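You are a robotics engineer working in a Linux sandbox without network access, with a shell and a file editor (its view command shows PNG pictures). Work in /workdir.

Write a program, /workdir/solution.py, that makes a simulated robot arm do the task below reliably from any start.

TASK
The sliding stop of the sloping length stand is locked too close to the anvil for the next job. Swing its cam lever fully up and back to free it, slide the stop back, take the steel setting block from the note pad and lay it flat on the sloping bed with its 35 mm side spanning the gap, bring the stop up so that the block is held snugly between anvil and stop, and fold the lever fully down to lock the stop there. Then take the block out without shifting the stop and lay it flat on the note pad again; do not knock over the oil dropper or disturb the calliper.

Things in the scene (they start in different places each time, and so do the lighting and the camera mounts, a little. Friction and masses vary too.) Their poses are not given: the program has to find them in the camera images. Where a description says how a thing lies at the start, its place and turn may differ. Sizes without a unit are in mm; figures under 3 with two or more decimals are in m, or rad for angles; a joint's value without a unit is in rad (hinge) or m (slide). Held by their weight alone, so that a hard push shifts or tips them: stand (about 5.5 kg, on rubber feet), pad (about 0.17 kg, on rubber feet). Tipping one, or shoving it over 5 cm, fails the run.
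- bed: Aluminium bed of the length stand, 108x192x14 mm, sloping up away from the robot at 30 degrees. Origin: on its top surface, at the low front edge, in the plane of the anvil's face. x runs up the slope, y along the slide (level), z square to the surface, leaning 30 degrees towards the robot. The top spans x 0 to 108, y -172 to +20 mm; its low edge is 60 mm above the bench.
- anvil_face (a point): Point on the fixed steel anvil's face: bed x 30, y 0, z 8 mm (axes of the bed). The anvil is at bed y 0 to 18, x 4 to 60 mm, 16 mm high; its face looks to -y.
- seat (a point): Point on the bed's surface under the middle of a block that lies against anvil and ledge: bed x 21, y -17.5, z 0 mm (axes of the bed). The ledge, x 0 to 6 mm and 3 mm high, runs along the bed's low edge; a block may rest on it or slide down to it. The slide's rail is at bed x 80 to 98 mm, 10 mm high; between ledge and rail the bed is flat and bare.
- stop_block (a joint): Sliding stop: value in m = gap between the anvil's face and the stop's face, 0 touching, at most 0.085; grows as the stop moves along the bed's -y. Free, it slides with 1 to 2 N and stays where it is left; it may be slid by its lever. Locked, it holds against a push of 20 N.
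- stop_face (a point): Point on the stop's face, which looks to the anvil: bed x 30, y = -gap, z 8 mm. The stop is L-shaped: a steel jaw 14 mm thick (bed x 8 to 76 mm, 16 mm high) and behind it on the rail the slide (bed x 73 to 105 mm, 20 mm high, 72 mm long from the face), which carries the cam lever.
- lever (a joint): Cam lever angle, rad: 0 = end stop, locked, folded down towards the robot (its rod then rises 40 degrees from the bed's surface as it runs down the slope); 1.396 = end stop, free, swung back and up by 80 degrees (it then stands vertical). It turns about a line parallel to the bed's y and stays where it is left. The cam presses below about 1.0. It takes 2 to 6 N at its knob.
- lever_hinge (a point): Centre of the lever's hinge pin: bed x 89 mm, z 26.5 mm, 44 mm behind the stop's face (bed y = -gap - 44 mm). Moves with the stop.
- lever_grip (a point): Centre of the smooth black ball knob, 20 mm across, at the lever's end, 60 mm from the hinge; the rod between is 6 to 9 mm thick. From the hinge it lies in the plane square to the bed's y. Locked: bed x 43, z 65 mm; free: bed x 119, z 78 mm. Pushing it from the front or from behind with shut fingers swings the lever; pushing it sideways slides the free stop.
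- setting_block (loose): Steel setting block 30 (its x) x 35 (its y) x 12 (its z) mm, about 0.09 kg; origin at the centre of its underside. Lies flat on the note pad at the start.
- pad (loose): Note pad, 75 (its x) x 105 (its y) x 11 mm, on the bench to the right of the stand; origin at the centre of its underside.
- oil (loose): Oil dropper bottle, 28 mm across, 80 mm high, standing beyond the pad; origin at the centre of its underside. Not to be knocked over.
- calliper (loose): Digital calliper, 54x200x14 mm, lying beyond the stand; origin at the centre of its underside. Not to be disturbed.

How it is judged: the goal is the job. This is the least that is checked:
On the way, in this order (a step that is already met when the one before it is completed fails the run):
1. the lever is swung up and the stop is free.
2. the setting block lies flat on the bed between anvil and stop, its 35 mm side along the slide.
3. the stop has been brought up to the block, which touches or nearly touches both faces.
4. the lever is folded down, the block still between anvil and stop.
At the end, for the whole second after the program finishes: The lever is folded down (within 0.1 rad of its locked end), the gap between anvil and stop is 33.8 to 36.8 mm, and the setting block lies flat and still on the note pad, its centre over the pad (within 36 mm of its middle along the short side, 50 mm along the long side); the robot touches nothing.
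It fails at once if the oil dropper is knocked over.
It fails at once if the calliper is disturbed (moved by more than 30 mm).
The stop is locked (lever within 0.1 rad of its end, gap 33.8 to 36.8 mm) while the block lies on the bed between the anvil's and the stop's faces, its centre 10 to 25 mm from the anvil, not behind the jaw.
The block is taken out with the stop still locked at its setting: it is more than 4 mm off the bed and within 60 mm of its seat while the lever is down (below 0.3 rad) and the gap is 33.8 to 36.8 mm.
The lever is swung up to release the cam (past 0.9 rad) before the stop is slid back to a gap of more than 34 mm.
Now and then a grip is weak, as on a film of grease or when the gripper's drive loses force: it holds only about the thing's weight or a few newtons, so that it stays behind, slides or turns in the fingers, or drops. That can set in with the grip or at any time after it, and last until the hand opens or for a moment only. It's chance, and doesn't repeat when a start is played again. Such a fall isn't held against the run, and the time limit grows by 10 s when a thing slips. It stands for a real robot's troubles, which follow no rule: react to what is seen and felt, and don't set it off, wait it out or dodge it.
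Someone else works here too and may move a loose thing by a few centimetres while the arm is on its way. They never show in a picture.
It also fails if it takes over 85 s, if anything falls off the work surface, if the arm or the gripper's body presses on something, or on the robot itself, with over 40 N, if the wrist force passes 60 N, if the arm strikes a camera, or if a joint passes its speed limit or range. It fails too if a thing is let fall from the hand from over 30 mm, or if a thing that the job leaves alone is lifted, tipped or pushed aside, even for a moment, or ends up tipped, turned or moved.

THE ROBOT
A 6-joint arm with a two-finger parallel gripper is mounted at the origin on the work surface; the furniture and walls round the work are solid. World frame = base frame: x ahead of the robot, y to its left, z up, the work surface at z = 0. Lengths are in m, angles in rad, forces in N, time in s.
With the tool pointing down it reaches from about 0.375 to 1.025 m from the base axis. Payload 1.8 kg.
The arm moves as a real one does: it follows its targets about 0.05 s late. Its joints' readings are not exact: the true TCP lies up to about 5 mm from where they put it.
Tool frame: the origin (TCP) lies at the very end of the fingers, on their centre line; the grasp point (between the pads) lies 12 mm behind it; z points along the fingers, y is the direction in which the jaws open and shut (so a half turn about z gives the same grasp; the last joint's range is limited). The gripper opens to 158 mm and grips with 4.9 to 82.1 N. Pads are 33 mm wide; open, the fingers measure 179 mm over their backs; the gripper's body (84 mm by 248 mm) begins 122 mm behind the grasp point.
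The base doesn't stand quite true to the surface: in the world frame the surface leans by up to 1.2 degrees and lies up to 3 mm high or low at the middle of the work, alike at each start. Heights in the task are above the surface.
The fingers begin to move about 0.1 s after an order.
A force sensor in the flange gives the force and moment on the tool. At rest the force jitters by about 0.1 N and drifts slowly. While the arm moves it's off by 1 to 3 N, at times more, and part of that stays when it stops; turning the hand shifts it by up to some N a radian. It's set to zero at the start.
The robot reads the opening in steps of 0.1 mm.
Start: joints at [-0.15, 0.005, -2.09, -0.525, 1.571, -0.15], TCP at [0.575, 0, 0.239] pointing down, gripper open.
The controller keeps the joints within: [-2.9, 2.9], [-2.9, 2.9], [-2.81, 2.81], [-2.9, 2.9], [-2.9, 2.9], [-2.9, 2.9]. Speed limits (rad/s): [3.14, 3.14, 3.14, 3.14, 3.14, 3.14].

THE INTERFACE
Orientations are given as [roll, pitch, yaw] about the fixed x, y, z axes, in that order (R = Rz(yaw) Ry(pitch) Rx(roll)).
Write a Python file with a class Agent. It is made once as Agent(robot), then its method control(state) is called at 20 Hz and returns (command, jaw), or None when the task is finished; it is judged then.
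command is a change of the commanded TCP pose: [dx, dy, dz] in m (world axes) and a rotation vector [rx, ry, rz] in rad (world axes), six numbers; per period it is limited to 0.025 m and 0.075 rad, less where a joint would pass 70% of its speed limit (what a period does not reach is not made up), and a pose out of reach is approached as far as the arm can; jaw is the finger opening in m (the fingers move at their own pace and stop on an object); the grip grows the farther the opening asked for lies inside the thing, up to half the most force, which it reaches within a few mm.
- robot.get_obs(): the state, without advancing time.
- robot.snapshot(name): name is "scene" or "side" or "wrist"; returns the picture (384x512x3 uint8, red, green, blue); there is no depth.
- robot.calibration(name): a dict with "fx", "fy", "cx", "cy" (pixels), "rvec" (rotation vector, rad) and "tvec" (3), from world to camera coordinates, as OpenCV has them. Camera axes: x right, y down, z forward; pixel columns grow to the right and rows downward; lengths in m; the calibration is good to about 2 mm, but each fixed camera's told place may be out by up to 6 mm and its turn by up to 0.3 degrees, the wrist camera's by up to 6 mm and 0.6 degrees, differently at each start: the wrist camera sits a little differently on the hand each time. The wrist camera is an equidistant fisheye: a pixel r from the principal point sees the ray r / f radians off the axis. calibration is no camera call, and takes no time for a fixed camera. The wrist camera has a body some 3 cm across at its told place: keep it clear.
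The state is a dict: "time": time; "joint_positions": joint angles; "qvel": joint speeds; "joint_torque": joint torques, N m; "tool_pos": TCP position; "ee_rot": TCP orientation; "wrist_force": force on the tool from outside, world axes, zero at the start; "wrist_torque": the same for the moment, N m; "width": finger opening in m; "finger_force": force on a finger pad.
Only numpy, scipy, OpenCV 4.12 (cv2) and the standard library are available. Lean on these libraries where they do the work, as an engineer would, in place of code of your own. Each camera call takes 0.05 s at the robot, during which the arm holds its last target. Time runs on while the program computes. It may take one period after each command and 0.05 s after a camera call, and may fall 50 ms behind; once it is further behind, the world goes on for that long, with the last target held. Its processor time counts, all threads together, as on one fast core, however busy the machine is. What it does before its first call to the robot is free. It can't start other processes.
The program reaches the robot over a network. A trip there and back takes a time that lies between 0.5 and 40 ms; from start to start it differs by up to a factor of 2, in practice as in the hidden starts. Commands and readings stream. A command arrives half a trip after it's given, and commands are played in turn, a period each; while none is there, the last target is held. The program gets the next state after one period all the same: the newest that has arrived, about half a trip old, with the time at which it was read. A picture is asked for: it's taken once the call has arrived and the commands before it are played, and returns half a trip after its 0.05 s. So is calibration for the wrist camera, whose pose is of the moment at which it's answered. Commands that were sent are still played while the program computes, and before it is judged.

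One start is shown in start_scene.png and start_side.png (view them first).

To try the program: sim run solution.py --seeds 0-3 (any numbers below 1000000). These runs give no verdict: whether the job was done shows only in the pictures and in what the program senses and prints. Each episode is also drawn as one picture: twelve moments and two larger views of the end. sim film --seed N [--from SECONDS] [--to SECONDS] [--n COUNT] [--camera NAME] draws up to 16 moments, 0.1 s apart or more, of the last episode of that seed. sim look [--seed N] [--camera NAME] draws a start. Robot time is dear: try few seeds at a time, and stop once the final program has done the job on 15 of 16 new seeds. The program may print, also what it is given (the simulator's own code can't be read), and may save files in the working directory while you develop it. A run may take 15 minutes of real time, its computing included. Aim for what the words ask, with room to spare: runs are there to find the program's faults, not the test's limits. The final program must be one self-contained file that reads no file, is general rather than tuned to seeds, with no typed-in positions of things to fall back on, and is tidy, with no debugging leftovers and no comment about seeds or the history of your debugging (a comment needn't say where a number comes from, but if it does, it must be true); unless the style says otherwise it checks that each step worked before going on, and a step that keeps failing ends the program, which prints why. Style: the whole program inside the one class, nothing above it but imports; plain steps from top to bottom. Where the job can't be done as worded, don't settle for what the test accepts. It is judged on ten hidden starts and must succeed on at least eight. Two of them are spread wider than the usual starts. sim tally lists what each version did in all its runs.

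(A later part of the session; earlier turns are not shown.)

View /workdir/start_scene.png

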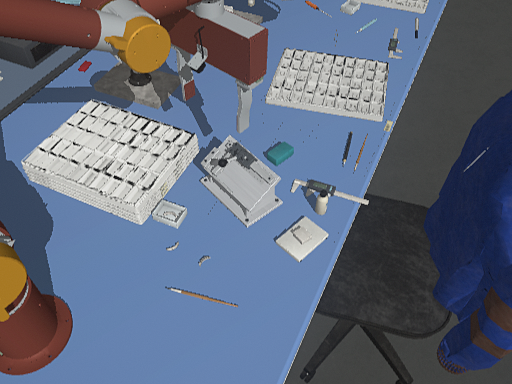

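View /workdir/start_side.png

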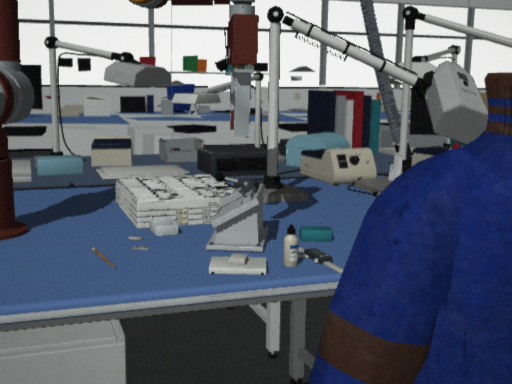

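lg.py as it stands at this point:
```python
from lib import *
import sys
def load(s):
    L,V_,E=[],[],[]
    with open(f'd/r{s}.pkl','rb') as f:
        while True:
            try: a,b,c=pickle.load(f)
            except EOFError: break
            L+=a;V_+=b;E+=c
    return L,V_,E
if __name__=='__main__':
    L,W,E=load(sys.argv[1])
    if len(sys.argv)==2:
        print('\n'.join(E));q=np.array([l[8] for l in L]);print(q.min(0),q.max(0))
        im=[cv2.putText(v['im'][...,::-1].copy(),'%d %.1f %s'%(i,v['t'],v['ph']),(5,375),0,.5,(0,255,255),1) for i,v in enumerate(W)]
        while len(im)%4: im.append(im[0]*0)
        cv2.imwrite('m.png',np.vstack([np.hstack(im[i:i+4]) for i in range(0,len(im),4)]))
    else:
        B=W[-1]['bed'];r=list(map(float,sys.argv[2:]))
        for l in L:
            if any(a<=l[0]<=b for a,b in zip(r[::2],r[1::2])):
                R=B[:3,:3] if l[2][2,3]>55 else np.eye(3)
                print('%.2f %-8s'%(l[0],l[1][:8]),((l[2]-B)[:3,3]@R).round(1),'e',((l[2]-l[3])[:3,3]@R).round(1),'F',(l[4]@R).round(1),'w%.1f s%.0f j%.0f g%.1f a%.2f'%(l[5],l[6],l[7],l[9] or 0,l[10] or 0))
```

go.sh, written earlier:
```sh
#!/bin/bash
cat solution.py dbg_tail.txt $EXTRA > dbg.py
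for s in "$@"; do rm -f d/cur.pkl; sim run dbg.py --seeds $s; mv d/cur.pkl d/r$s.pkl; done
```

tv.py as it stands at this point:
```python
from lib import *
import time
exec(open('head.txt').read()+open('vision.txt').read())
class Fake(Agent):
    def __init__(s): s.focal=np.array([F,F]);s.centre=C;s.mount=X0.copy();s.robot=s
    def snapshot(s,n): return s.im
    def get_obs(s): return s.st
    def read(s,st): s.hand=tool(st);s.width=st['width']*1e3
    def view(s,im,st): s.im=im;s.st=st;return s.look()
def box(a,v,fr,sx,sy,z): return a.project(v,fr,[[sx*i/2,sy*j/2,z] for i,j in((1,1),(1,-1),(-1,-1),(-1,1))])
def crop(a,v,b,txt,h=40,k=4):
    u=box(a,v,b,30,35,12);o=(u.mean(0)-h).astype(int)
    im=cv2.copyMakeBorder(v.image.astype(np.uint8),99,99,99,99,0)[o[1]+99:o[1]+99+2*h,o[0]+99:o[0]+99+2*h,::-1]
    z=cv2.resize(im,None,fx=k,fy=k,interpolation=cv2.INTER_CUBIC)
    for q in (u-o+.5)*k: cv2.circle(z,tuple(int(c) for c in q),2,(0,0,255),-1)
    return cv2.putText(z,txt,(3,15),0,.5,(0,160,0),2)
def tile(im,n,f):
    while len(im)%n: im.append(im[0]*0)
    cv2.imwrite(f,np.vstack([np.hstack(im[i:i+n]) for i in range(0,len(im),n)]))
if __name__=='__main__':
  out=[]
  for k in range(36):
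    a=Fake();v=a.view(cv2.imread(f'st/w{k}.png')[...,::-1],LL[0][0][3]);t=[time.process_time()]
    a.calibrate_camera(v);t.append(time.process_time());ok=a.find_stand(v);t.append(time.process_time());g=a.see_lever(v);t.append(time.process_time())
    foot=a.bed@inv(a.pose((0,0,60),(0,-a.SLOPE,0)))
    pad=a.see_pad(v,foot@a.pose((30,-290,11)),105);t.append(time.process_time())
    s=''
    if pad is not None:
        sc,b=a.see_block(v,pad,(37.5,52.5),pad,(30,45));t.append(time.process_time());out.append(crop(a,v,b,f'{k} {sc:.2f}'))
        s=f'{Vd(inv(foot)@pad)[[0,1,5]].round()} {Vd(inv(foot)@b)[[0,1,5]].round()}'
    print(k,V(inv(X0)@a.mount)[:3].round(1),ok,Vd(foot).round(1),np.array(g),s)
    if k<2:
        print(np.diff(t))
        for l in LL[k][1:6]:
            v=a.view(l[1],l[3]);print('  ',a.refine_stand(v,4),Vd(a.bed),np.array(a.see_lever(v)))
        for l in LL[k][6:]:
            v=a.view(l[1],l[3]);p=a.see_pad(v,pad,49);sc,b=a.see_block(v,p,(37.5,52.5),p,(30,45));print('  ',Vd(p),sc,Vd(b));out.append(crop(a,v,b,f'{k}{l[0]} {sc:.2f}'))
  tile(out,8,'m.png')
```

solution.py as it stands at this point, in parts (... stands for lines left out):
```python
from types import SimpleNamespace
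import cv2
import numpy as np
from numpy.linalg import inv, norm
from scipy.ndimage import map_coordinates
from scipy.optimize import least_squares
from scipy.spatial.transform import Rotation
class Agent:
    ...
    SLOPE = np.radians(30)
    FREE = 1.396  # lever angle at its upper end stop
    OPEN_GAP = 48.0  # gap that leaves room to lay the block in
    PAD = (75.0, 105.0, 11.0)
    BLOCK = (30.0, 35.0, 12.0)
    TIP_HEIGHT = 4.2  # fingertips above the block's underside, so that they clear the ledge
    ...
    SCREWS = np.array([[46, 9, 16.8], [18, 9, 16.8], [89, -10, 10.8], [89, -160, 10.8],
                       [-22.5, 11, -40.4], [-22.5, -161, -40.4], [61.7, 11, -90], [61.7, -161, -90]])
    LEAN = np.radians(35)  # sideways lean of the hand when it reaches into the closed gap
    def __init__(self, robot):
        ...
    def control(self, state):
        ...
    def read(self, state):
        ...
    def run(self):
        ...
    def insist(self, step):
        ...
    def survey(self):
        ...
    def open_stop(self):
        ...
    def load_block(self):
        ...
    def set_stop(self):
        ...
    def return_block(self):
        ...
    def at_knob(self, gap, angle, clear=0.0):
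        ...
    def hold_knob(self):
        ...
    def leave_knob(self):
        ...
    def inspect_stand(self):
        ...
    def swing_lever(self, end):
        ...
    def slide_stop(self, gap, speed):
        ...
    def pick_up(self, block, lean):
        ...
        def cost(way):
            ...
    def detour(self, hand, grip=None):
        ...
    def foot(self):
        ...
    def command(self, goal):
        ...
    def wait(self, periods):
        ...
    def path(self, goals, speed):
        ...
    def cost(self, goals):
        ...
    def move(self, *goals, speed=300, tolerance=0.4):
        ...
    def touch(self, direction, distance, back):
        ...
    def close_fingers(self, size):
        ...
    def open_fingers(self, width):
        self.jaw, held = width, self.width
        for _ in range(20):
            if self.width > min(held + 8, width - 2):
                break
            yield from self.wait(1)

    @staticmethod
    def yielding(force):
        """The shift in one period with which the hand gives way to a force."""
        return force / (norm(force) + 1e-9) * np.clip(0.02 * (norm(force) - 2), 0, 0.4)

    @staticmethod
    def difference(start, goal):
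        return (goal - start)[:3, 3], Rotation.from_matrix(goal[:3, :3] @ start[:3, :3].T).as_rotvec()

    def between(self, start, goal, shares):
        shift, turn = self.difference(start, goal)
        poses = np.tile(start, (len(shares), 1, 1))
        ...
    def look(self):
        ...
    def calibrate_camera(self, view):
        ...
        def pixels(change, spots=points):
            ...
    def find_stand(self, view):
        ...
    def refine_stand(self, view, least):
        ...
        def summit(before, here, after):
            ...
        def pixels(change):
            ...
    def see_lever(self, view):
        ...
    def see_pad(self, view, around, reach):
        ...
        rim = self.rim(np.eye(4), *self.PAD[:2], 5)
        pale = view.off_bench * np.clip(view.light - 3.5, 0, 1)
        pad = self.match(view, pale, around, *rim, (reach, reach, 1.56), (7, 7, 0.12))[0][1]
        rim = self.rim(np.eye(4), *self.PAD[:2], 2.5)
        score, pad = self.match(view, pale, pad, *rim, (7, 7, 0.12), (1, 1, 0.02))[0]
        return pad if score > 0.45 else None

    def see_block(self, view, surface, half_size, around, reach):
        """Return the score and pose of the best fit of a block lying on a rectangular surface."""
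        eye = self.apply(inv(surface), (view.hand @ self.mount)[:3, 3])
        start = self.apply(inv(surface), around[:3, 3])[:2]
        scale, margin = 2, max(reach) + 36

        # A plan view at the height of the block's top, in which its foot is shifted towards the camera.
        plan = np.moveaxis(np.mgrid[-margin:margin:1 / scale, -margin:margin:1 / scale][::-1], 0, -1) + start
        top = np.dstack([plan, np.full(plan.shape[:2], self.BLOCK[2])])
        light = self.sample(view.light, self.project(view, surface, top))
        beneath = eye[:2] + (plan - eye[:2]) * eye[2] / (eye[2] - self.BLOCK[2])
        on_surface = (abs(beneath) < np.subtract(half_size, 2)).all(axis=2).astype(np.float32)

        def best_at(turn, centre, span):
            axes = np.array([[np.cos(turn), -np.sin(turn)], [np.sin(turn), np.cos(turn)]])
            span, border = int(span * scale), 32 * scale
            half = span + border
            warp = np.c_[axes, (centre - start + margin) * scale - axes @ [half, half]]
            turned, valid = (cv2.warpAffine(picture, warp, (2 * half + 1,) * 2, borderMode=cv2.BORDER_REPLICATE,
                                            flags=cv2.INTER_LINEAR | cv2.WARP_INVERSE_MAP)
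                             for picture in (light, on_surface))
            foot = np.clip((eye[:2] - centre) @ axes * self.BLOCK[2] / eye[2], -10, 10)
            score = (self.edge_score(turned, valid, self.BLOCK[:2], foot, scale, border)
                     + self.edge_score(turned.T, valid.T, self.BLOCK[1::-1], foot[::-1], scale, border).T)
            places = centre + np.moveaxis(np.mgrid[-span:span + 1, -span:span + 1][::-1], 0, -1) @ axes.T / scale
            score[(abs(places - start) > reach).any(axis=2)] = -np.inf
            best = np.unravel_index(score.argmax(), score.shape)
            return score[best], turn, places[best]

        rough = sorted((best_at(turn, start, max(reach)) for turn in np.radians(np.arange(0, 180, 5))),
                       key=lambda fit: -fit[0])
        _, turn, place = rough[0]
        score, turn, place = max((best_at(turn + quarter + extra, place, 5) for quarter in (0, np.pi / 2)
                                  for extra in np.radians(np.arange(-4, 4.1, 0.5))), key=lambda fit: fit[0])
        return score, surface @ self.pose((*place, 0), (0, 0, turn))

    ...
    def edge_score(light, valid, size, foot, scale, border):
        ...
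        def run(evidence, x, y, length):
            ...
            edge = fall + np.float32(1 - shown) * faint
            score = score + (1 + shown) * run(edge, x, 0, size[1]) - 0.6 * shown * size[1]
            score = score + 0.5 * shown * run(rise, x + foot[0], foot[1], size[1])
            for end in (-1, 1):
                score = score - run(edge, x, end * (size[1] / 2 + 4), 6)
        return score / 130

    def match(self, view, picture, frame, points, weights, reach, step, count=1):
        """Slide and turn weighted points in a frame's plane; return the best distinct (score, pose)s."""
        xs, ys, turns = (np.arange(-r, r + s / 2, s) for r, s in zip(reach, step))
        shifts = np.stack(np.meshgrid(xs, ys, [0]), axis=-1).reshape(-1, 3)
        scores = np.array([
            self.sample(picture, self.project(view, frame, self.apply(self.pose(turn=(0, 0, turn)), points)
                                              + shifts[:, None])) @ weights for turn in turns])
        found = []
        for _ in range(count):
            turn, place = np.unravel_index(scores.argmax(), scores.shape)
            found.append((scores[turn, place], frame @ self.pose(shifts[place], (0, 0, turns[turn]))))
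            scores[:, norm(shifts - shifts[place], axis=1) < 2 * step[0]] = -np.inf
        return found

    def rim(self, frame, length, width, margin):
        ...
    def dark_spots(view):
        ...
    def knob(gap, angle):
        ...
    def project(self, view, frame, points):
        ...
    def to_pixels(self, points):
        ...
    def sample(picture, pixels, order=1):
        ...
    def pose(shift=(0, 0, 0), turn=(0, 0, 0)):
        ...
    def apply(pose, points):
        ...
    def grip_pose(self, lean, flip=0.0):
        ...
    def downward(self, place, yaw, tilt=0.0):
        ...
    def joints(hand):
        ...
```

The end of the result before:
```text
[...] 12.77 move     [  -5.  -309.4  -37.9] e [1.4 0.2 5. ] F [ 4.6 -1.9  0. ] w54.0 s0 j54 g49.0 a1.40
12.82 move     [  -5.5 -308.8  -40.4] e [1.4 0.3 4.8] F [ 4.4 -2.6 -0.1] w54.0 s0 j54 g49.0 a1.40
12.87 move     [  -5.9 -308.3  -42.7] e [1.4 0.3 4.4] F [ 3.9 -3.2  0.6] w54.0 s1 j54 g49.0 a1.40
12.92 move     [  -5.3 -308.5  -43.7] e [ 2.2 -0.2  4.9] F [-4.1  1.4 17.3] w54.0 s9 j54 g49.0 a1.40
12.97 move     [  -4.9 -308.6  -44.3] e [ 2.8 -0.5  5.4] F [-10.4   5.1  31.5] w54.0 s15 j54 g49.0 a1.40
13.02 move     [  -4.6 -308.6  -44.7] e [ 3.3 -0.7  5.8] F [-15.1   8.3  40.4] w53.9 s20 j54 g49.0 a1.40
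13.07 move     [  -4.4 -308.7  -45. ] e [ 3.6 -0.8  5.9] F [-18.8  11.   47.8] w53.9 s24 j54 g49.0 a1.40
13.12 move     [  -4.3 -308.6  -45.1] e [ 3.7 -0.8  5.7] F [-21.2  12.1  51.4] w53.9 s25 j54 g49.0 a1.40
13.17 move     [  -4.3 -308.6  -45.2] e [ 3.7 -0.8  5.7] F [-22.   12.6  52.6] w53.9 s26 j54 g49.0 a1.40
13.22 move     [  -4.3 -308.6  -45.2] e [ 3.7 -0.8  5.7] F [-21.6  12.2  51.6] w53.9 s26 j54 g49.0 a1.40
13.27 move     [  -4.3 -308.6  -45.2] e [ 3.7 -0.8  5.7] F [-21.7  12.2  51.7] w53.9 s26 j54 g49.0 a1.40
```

```bash
cd /workdir; sed -i "s/s.angle,st\['wrist_torque'\]))/s.angle,st['wrist_torque'],c))/" dbg_tail.txt
cat > id.txt <<'E'
def _run(s):
    s.calibrate_camera(s.look()); yield from s.move(s.pose((-70,-30,0))@s.target,tolerance=None)
    v=s.look();s.find_stand(v);s.pad=s.see_pad(v,s.foot()@s.pose((40,-310,11)),147)
    for yaw in (20,-25,-70):
        yield from s.move(s.downward(s.pad[:3,3],np.radians(yaw))@s.pose((110,0,-170 if yaw==20 else -135)),tolerance=None) if yaw!=20 else s.move(s.pose((0,0,60))@s.downward(s.pad[:3,3],.35)@s.pose((110,0,-170)),s.downward(s.pad[:3,3],.35)@s.pose((110,0,-135)),tolerance=None)
        s.look()
    yield from s.move(s.downward((470,-260,170),0,.2),tolerance=None)
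    yield from s.wait(30)
    for ax in np.eye(3):
        for v,n in ((.4,25),(-.4,25),(2.5,8),(-2.5,8)):
            for i in range(n): yield s.command(s.pose(v*ax)@s.target)
            yield from s.wait(16)
Agent.run=_run
E
EXTRA=id.txt ./go.sh 25; cp d/r0.pkl d/ra0.pkl; cp d/r25.pkl d/ra25.pkl
cat > pl.py <<'E'
from lg import *
from solution import Agent
L,W,E=load(sys.argv[1])
c=Agent.pose((575,0,239),(np.pi,0,0));c=L[0][2].copy();Q=[];P=[]
for l in L:
    if l[-1] is not None: c=c.copy();c[:3,3]+=l[-1][0][:3]*1e3;c[:3,:3]=Ro.from_rotvec(l[-1][0][3:]).as_matrix()@c[:3,:3]
    Q.append(Agent.joints(c));P.append(c[:3,3])
Q=np.array(Q);P=np.array(P);q=np.array([l[8] for l in L]);p=np.array([l[2][:3,3] for l in L]);t=np.array([l[0] for l in L])
def panel(ys,sc,name):
    im=np.full((200,1900,3),255,np.uint8)
    for g in range(-4,5): cv2.line(im,(0,100+g*20),(1900,100+g*20),(220,220,220) if g else (0,0,0))
    for g in range(int(t[-1])): cv2.line(im,(int(g/t[-1]*1900),0),(int(g/t[-1]*1900),200),(220,220,220))
    for y,col in zip(ys,[(0,0,255),(255,0,0)]): cv2.polylines(im,[np.c_[t/t[-1]*1900,100-np.clip(y*20/sc,-99,99)].astype(np.int32)],False,col)
    return cv2.putText(im,name,(0,15),0,.6,(0,0,0))
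d=lambda y:np.interp(t-.12,t,y)
cv2.imwrite('m.png',np.vstack([panel([(d(Q[:,j])-q[:,j])*1e3,np.gradient(d(Q[:,j]))*1e3],2,f'q{j+1} 2mrad') for j in range(6)]+[panel([d(P[:,j])-p[:,j],np.gradient(d(P[:,j]))],1,'xyz'[j]) for j in range(3)]))
E
python3 pl.py 25
```

View /workdir/m.png

```text
seed 25: ran (28.56 s, 0.35 s of it while the program computed)
  peaks (forces smoothed over 0.04 s; joint_speed as a share of its limit): {'wrist_N': 3.05, 'joint_speed': 0.39}
seed 25 drawn, picture: /workdir/pics/film_5_25.png
1 run
```

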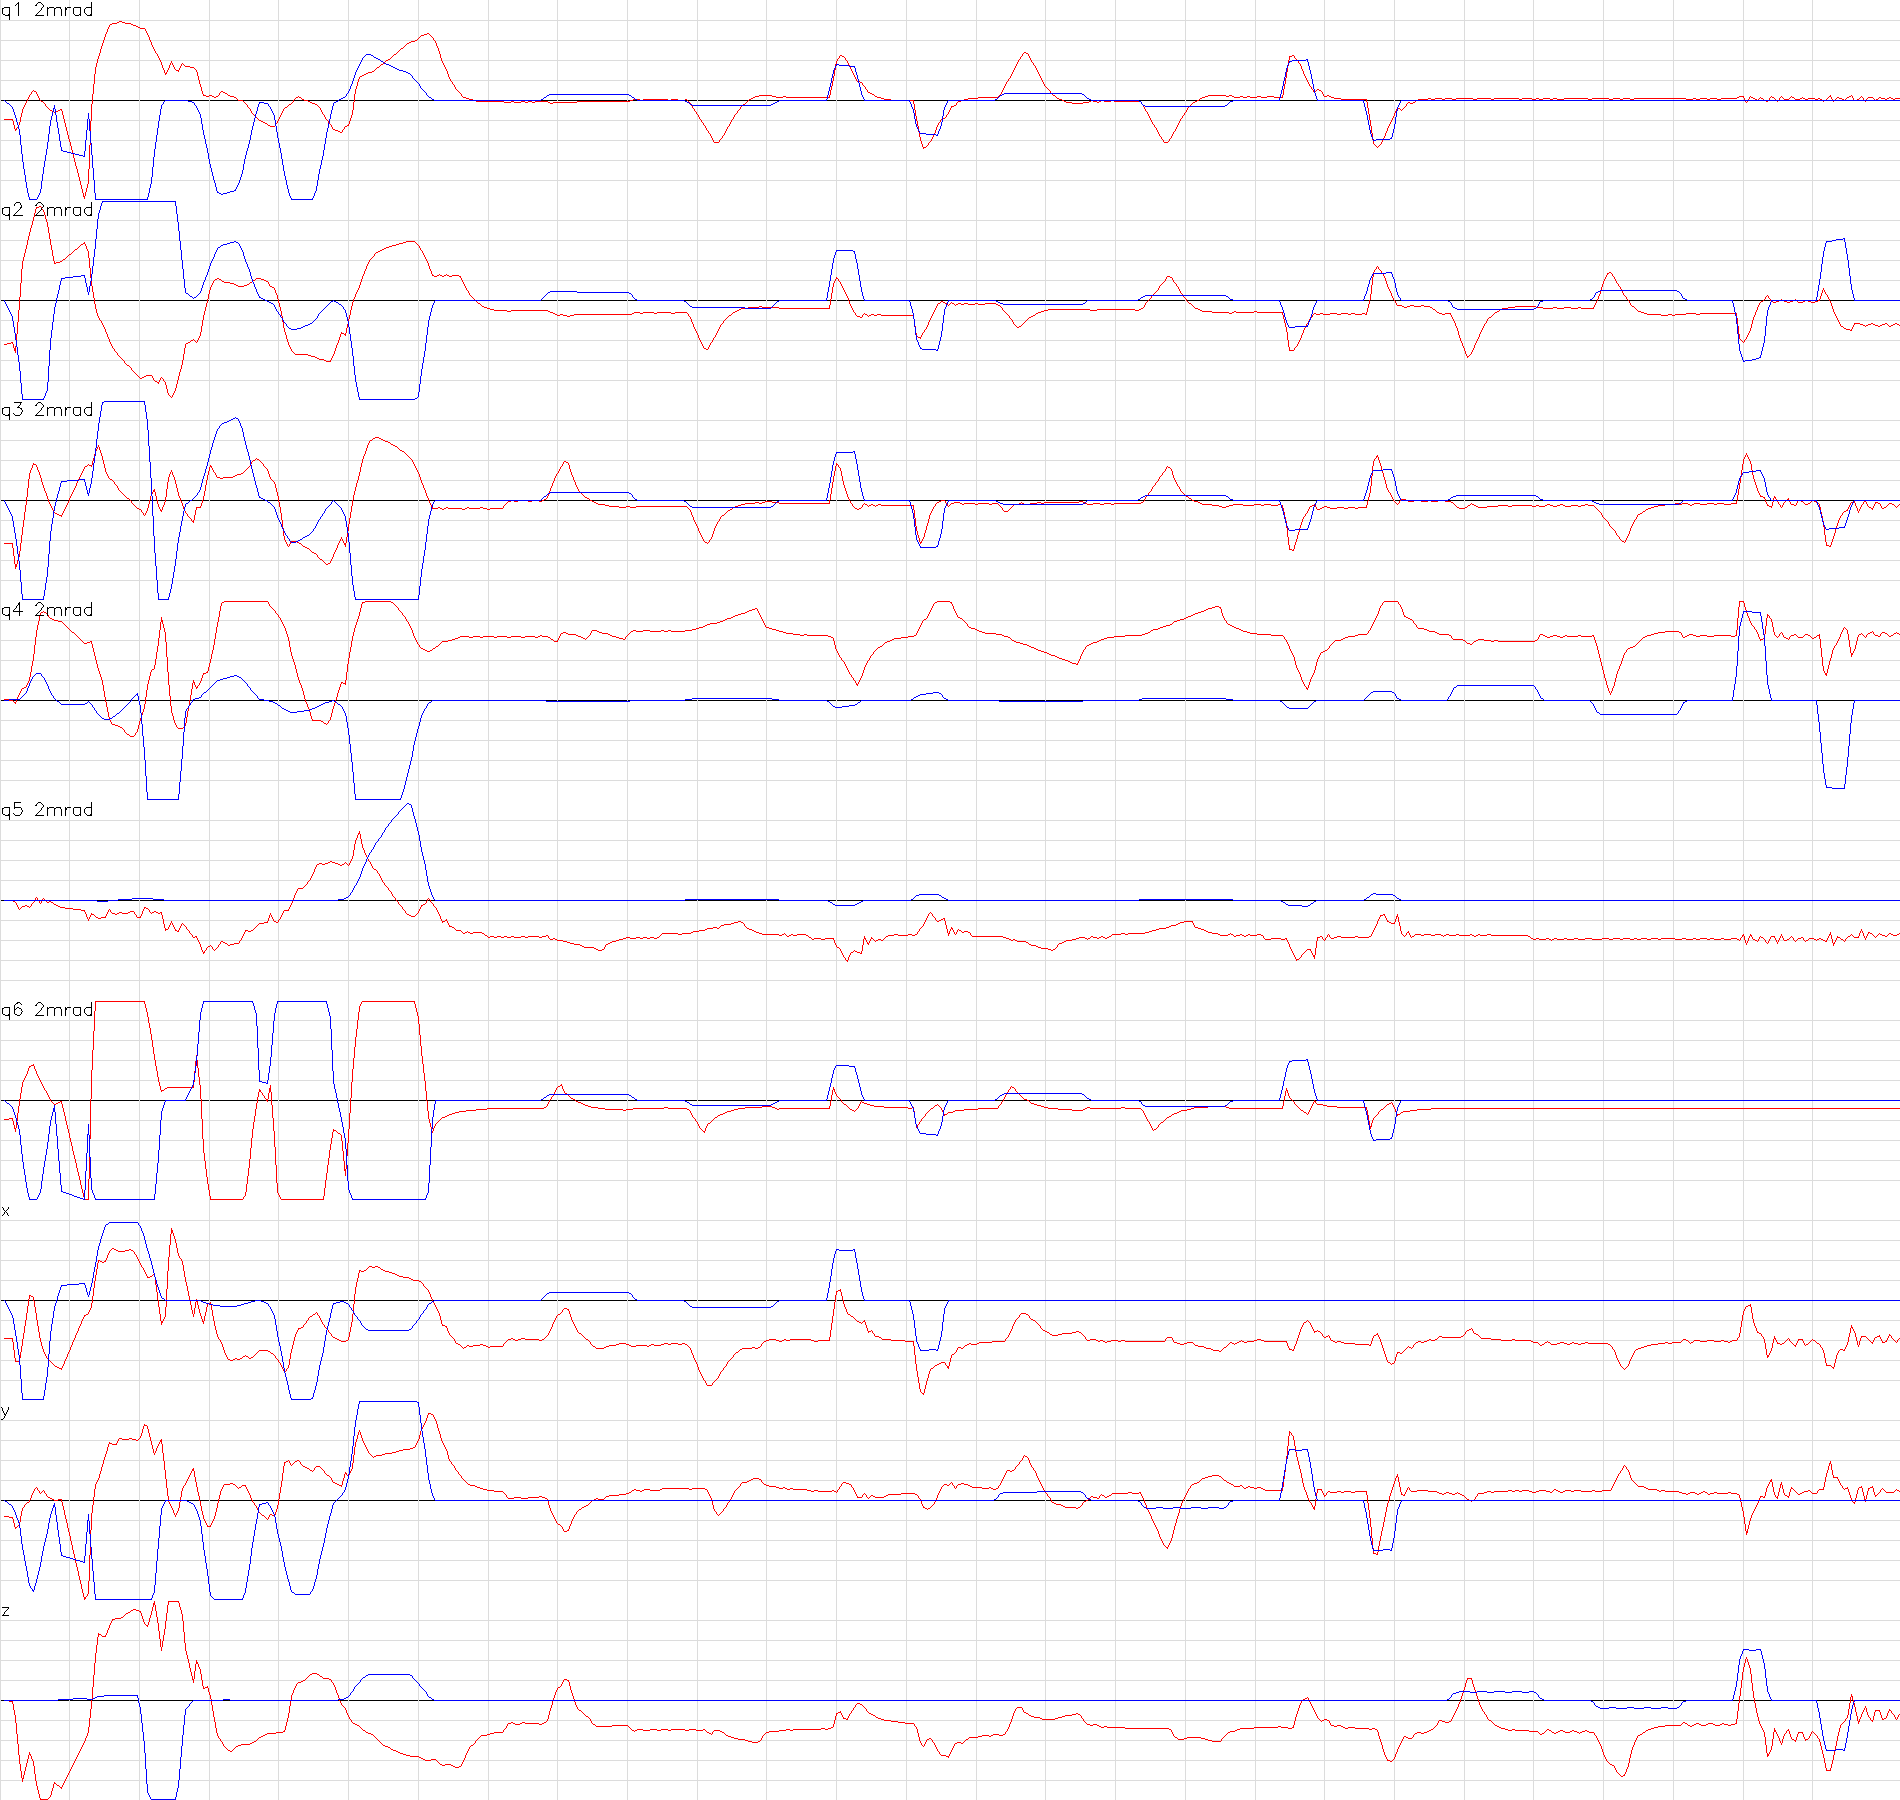

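```bash
cd /workdir; python3 - <<'E'
s=open('solution.py').read()
a=s.index('    def see_block(');b=s.index('    def match(')
s=s[:a]+'''    def see_block(self, views, surface, half_size):
        """Return the pose on a rectangular surface at which a block best fits all views, and its scores."""
        guesses = [self.fit_block(view, surface, half_size, surface, np.subtract(half_size, 8),
                                  np.radians(np.arange(0, 180, 5)))[1] for view in views]
        fits = [[self.fit_block(view, surface, half_size, guess, (5, 5), quarter + np.radians(np.arange(-4, 5)))
                 for view in views] for guess in guesses for quarter in (0, np.pi / 2)]
        scores, poses = zip(*max(fits, key=lambda fit: sum(score for score, _ in fit)))
        return self.mean_pose(poses), scores

    def fit_block(self, view, surface, half_size, guess, reach, turns):
        """Shift and turn a guess at the block's pose on a surface; return the best score and pose."""
        eye = self.apply(inv(surface), (view.hand @ self.mount)[:3, 3])
        guess = inv(surface) @ guess
        start, scale = guess[:2, 3], 2
        span, border = int(max(reach) * scale), 32 * scale
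        half = span + border

        # A plan view at the height of the block's top, in which its foot is shifted towards the camera.
        grid = np.moveaxis(np.mgrid[-half:half + 1, -half:half + 1][::-1], 0, -1) / scale
        top = np.dstack([grid + start, np.full(grid.shape[:2], self.BLOCK[2])])
        light = self.sample(view.light, self.project(view, surface, top))
        beneath = eye[:2] + (grid + start - eye[:2]) * eye[2] / (eye[2] - self.BLOCK[2])
        on_surface = (abs(beneath) < np.subtract(half_size, 2)).all(axis=2).astype(np.float32)

        fits = []
        for turn in turns + np.arctan2(guess[1, 0], guess[0, 0]):
            axes = self.pose(turn=(0, 0, turn))[:2, :2]
            turned, valid = (cv2.warpAffine(picture, np.c_[axes, half - axes @ [half, half]], light.shape,
                                            flags=cv2.INTER_LINEAR | cv2.WARP_INVERSE_MAP,
                                            borderMode=cv2.BORDER_REPLICATE) for picture in (light, on_surface))
            foot = np.clip((eye[:2] - start) @ axes * self.BLOCK[2] / eye[2], -10, 10)
            score = (self.edge_score(turned, valid, self.BLOCK[:2], foot, scale, border)
                     + self.edge_score(turned.T, valid.T, self.BLOCK[1::-1], foot[::-1], scale, border).T)
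            shifts = grid[border:-border, border:-border] @ axes.T
            score[(abs(shifts) > reach).any(axis=2)] = -np.inf
            best = np.unravel_index(score.argmax(), score.shape)
            fits.append((score[best], surface @ self.pose((*(start + shifts[best]), 0), (0, 0, turn))))
        return max(fits, key=lambda fit: fit[0])

    @staticmethod
    def edge_score(light, valid, size, foot, scale, border):
        """For each place in a plan view, rate the evidence for the block's left and right sides.

        A side turned to the camera must show as a dark band. A side turned away may show as the edge
        of a shadow, as a faint step, or not at all. No edge may run on past the corners.
        """
        def along(evidence, x, y, length):
            total = cv2.blur(evidence, (1, int(length * scale) | 1))
            row, col = border + round(y * scale), border + round(x * scale)
            return total[row:row - 2 * border, col:col - 2 * border] * length

        smooth = cv2.GaussianBlur(light, (0, 0), 0.8, sigmaY=1.3)
        slope, askew = cv2.Sobel(smooth, -1, 1, 0, ksize=1), cv2.Sobel(smooth, -1, 0, 1, ksize=1)
        strength = cv2.dilate(np.hypot(slope, 2 * askew), np.ones((3, 5)))
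        step = valid * slope / (strength + 0.03)
        score = -0.5 * along(cv2.blur(abs(step), (int(size[0] - 5) * scale, 1)), 0, 0, size[1] - 5)
        for side in (-1, 1):
            fall, rise = np.maximum(-side * step, 0), np.maximum(side * step, 0)
            x, shown = side * size[0] / 2, float(np.clip(side * foot[0] - 0.5, 0, 1))
            edge = fall + (1 - shown) * rise / (1 + np.square(np.square(strength / 0.12)))
            score += (1 + shown) * along(edge, x, 0, size[1])
            score += shown * (along(rise, x + foot[0], foot[1], size[1]) - 0.6 * size[1])
            for end in (-1, 1):
                score -= (1 + shown) * along(edge, x, end * (size[1] / 2 + 3.5), 5)
        return score / 130

'''+s[b:]
s=s.replace('''    @staticmethod
    def apply(''','''    def mean_pose(self, poses):
        poses = np.asarray(poses)
        return self.pose(poses[:, :3, 3].mean(axis=0), Rotation.from_matrix(poses[:, :3, :3]).mean().as_rotvec())

    @staticmethod
    def apply(''')
open('solution.py','w').write(s)
t=open('tv.py').read().replace("exec(open('head.txt').read()+open('vision.txt').read())","from solution import Agent")
open('tv.py','w').write(t[:t.index("if __name__")])
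E
cat > tb.py <<'E'
from tv import *
from lg import load
out=[]
def one(a,v,pad,n):
    p=a.see_pad(v,pad,28)
    if p is None: print(n,'no pad');return
    b,sc=a.see_block([v],p,(37.5,52.5));q=a.fit_block(v,p,(37.5,52.5),b,(5,5),np.radians(np.arange(86,95)))[0]
    out.append(crop(a,v,b,f'{n} {sc[0]:.2f} q{q:.2f}',40,3))
for r in ('a0','a25'):
    W=load(r)[1]
    for i,w in enumerate(W):
        a=Fake();a.mount=W[-1]['mount'];v=a.view(w['im'],LL[0][0][3]);v.hand=w['hand'];one(a,v,W[-1]['pad'],f'{r}.{i}')
for k in range(36):
    a=Fake();v=a.view(cv2.imread(f'st/w{k}.png')[...,::-1],LL[0][0][3]);a.calibrate_camera(v);a.find_stand(v)
    pad=a.see_pad(v,a.foot()@a.pose((40,-310,11)),147)
    one(a,v,pad,k)
    if k<2:
        for l in LL[k][6:]: one(a,a.view(l[1],l[3]),pad,f'{k}{l[0]}')
tile(out,8,'m.png')
E
OMP_NUM_THREADS=1 python3 tb.py
```

View /workdir/m.png

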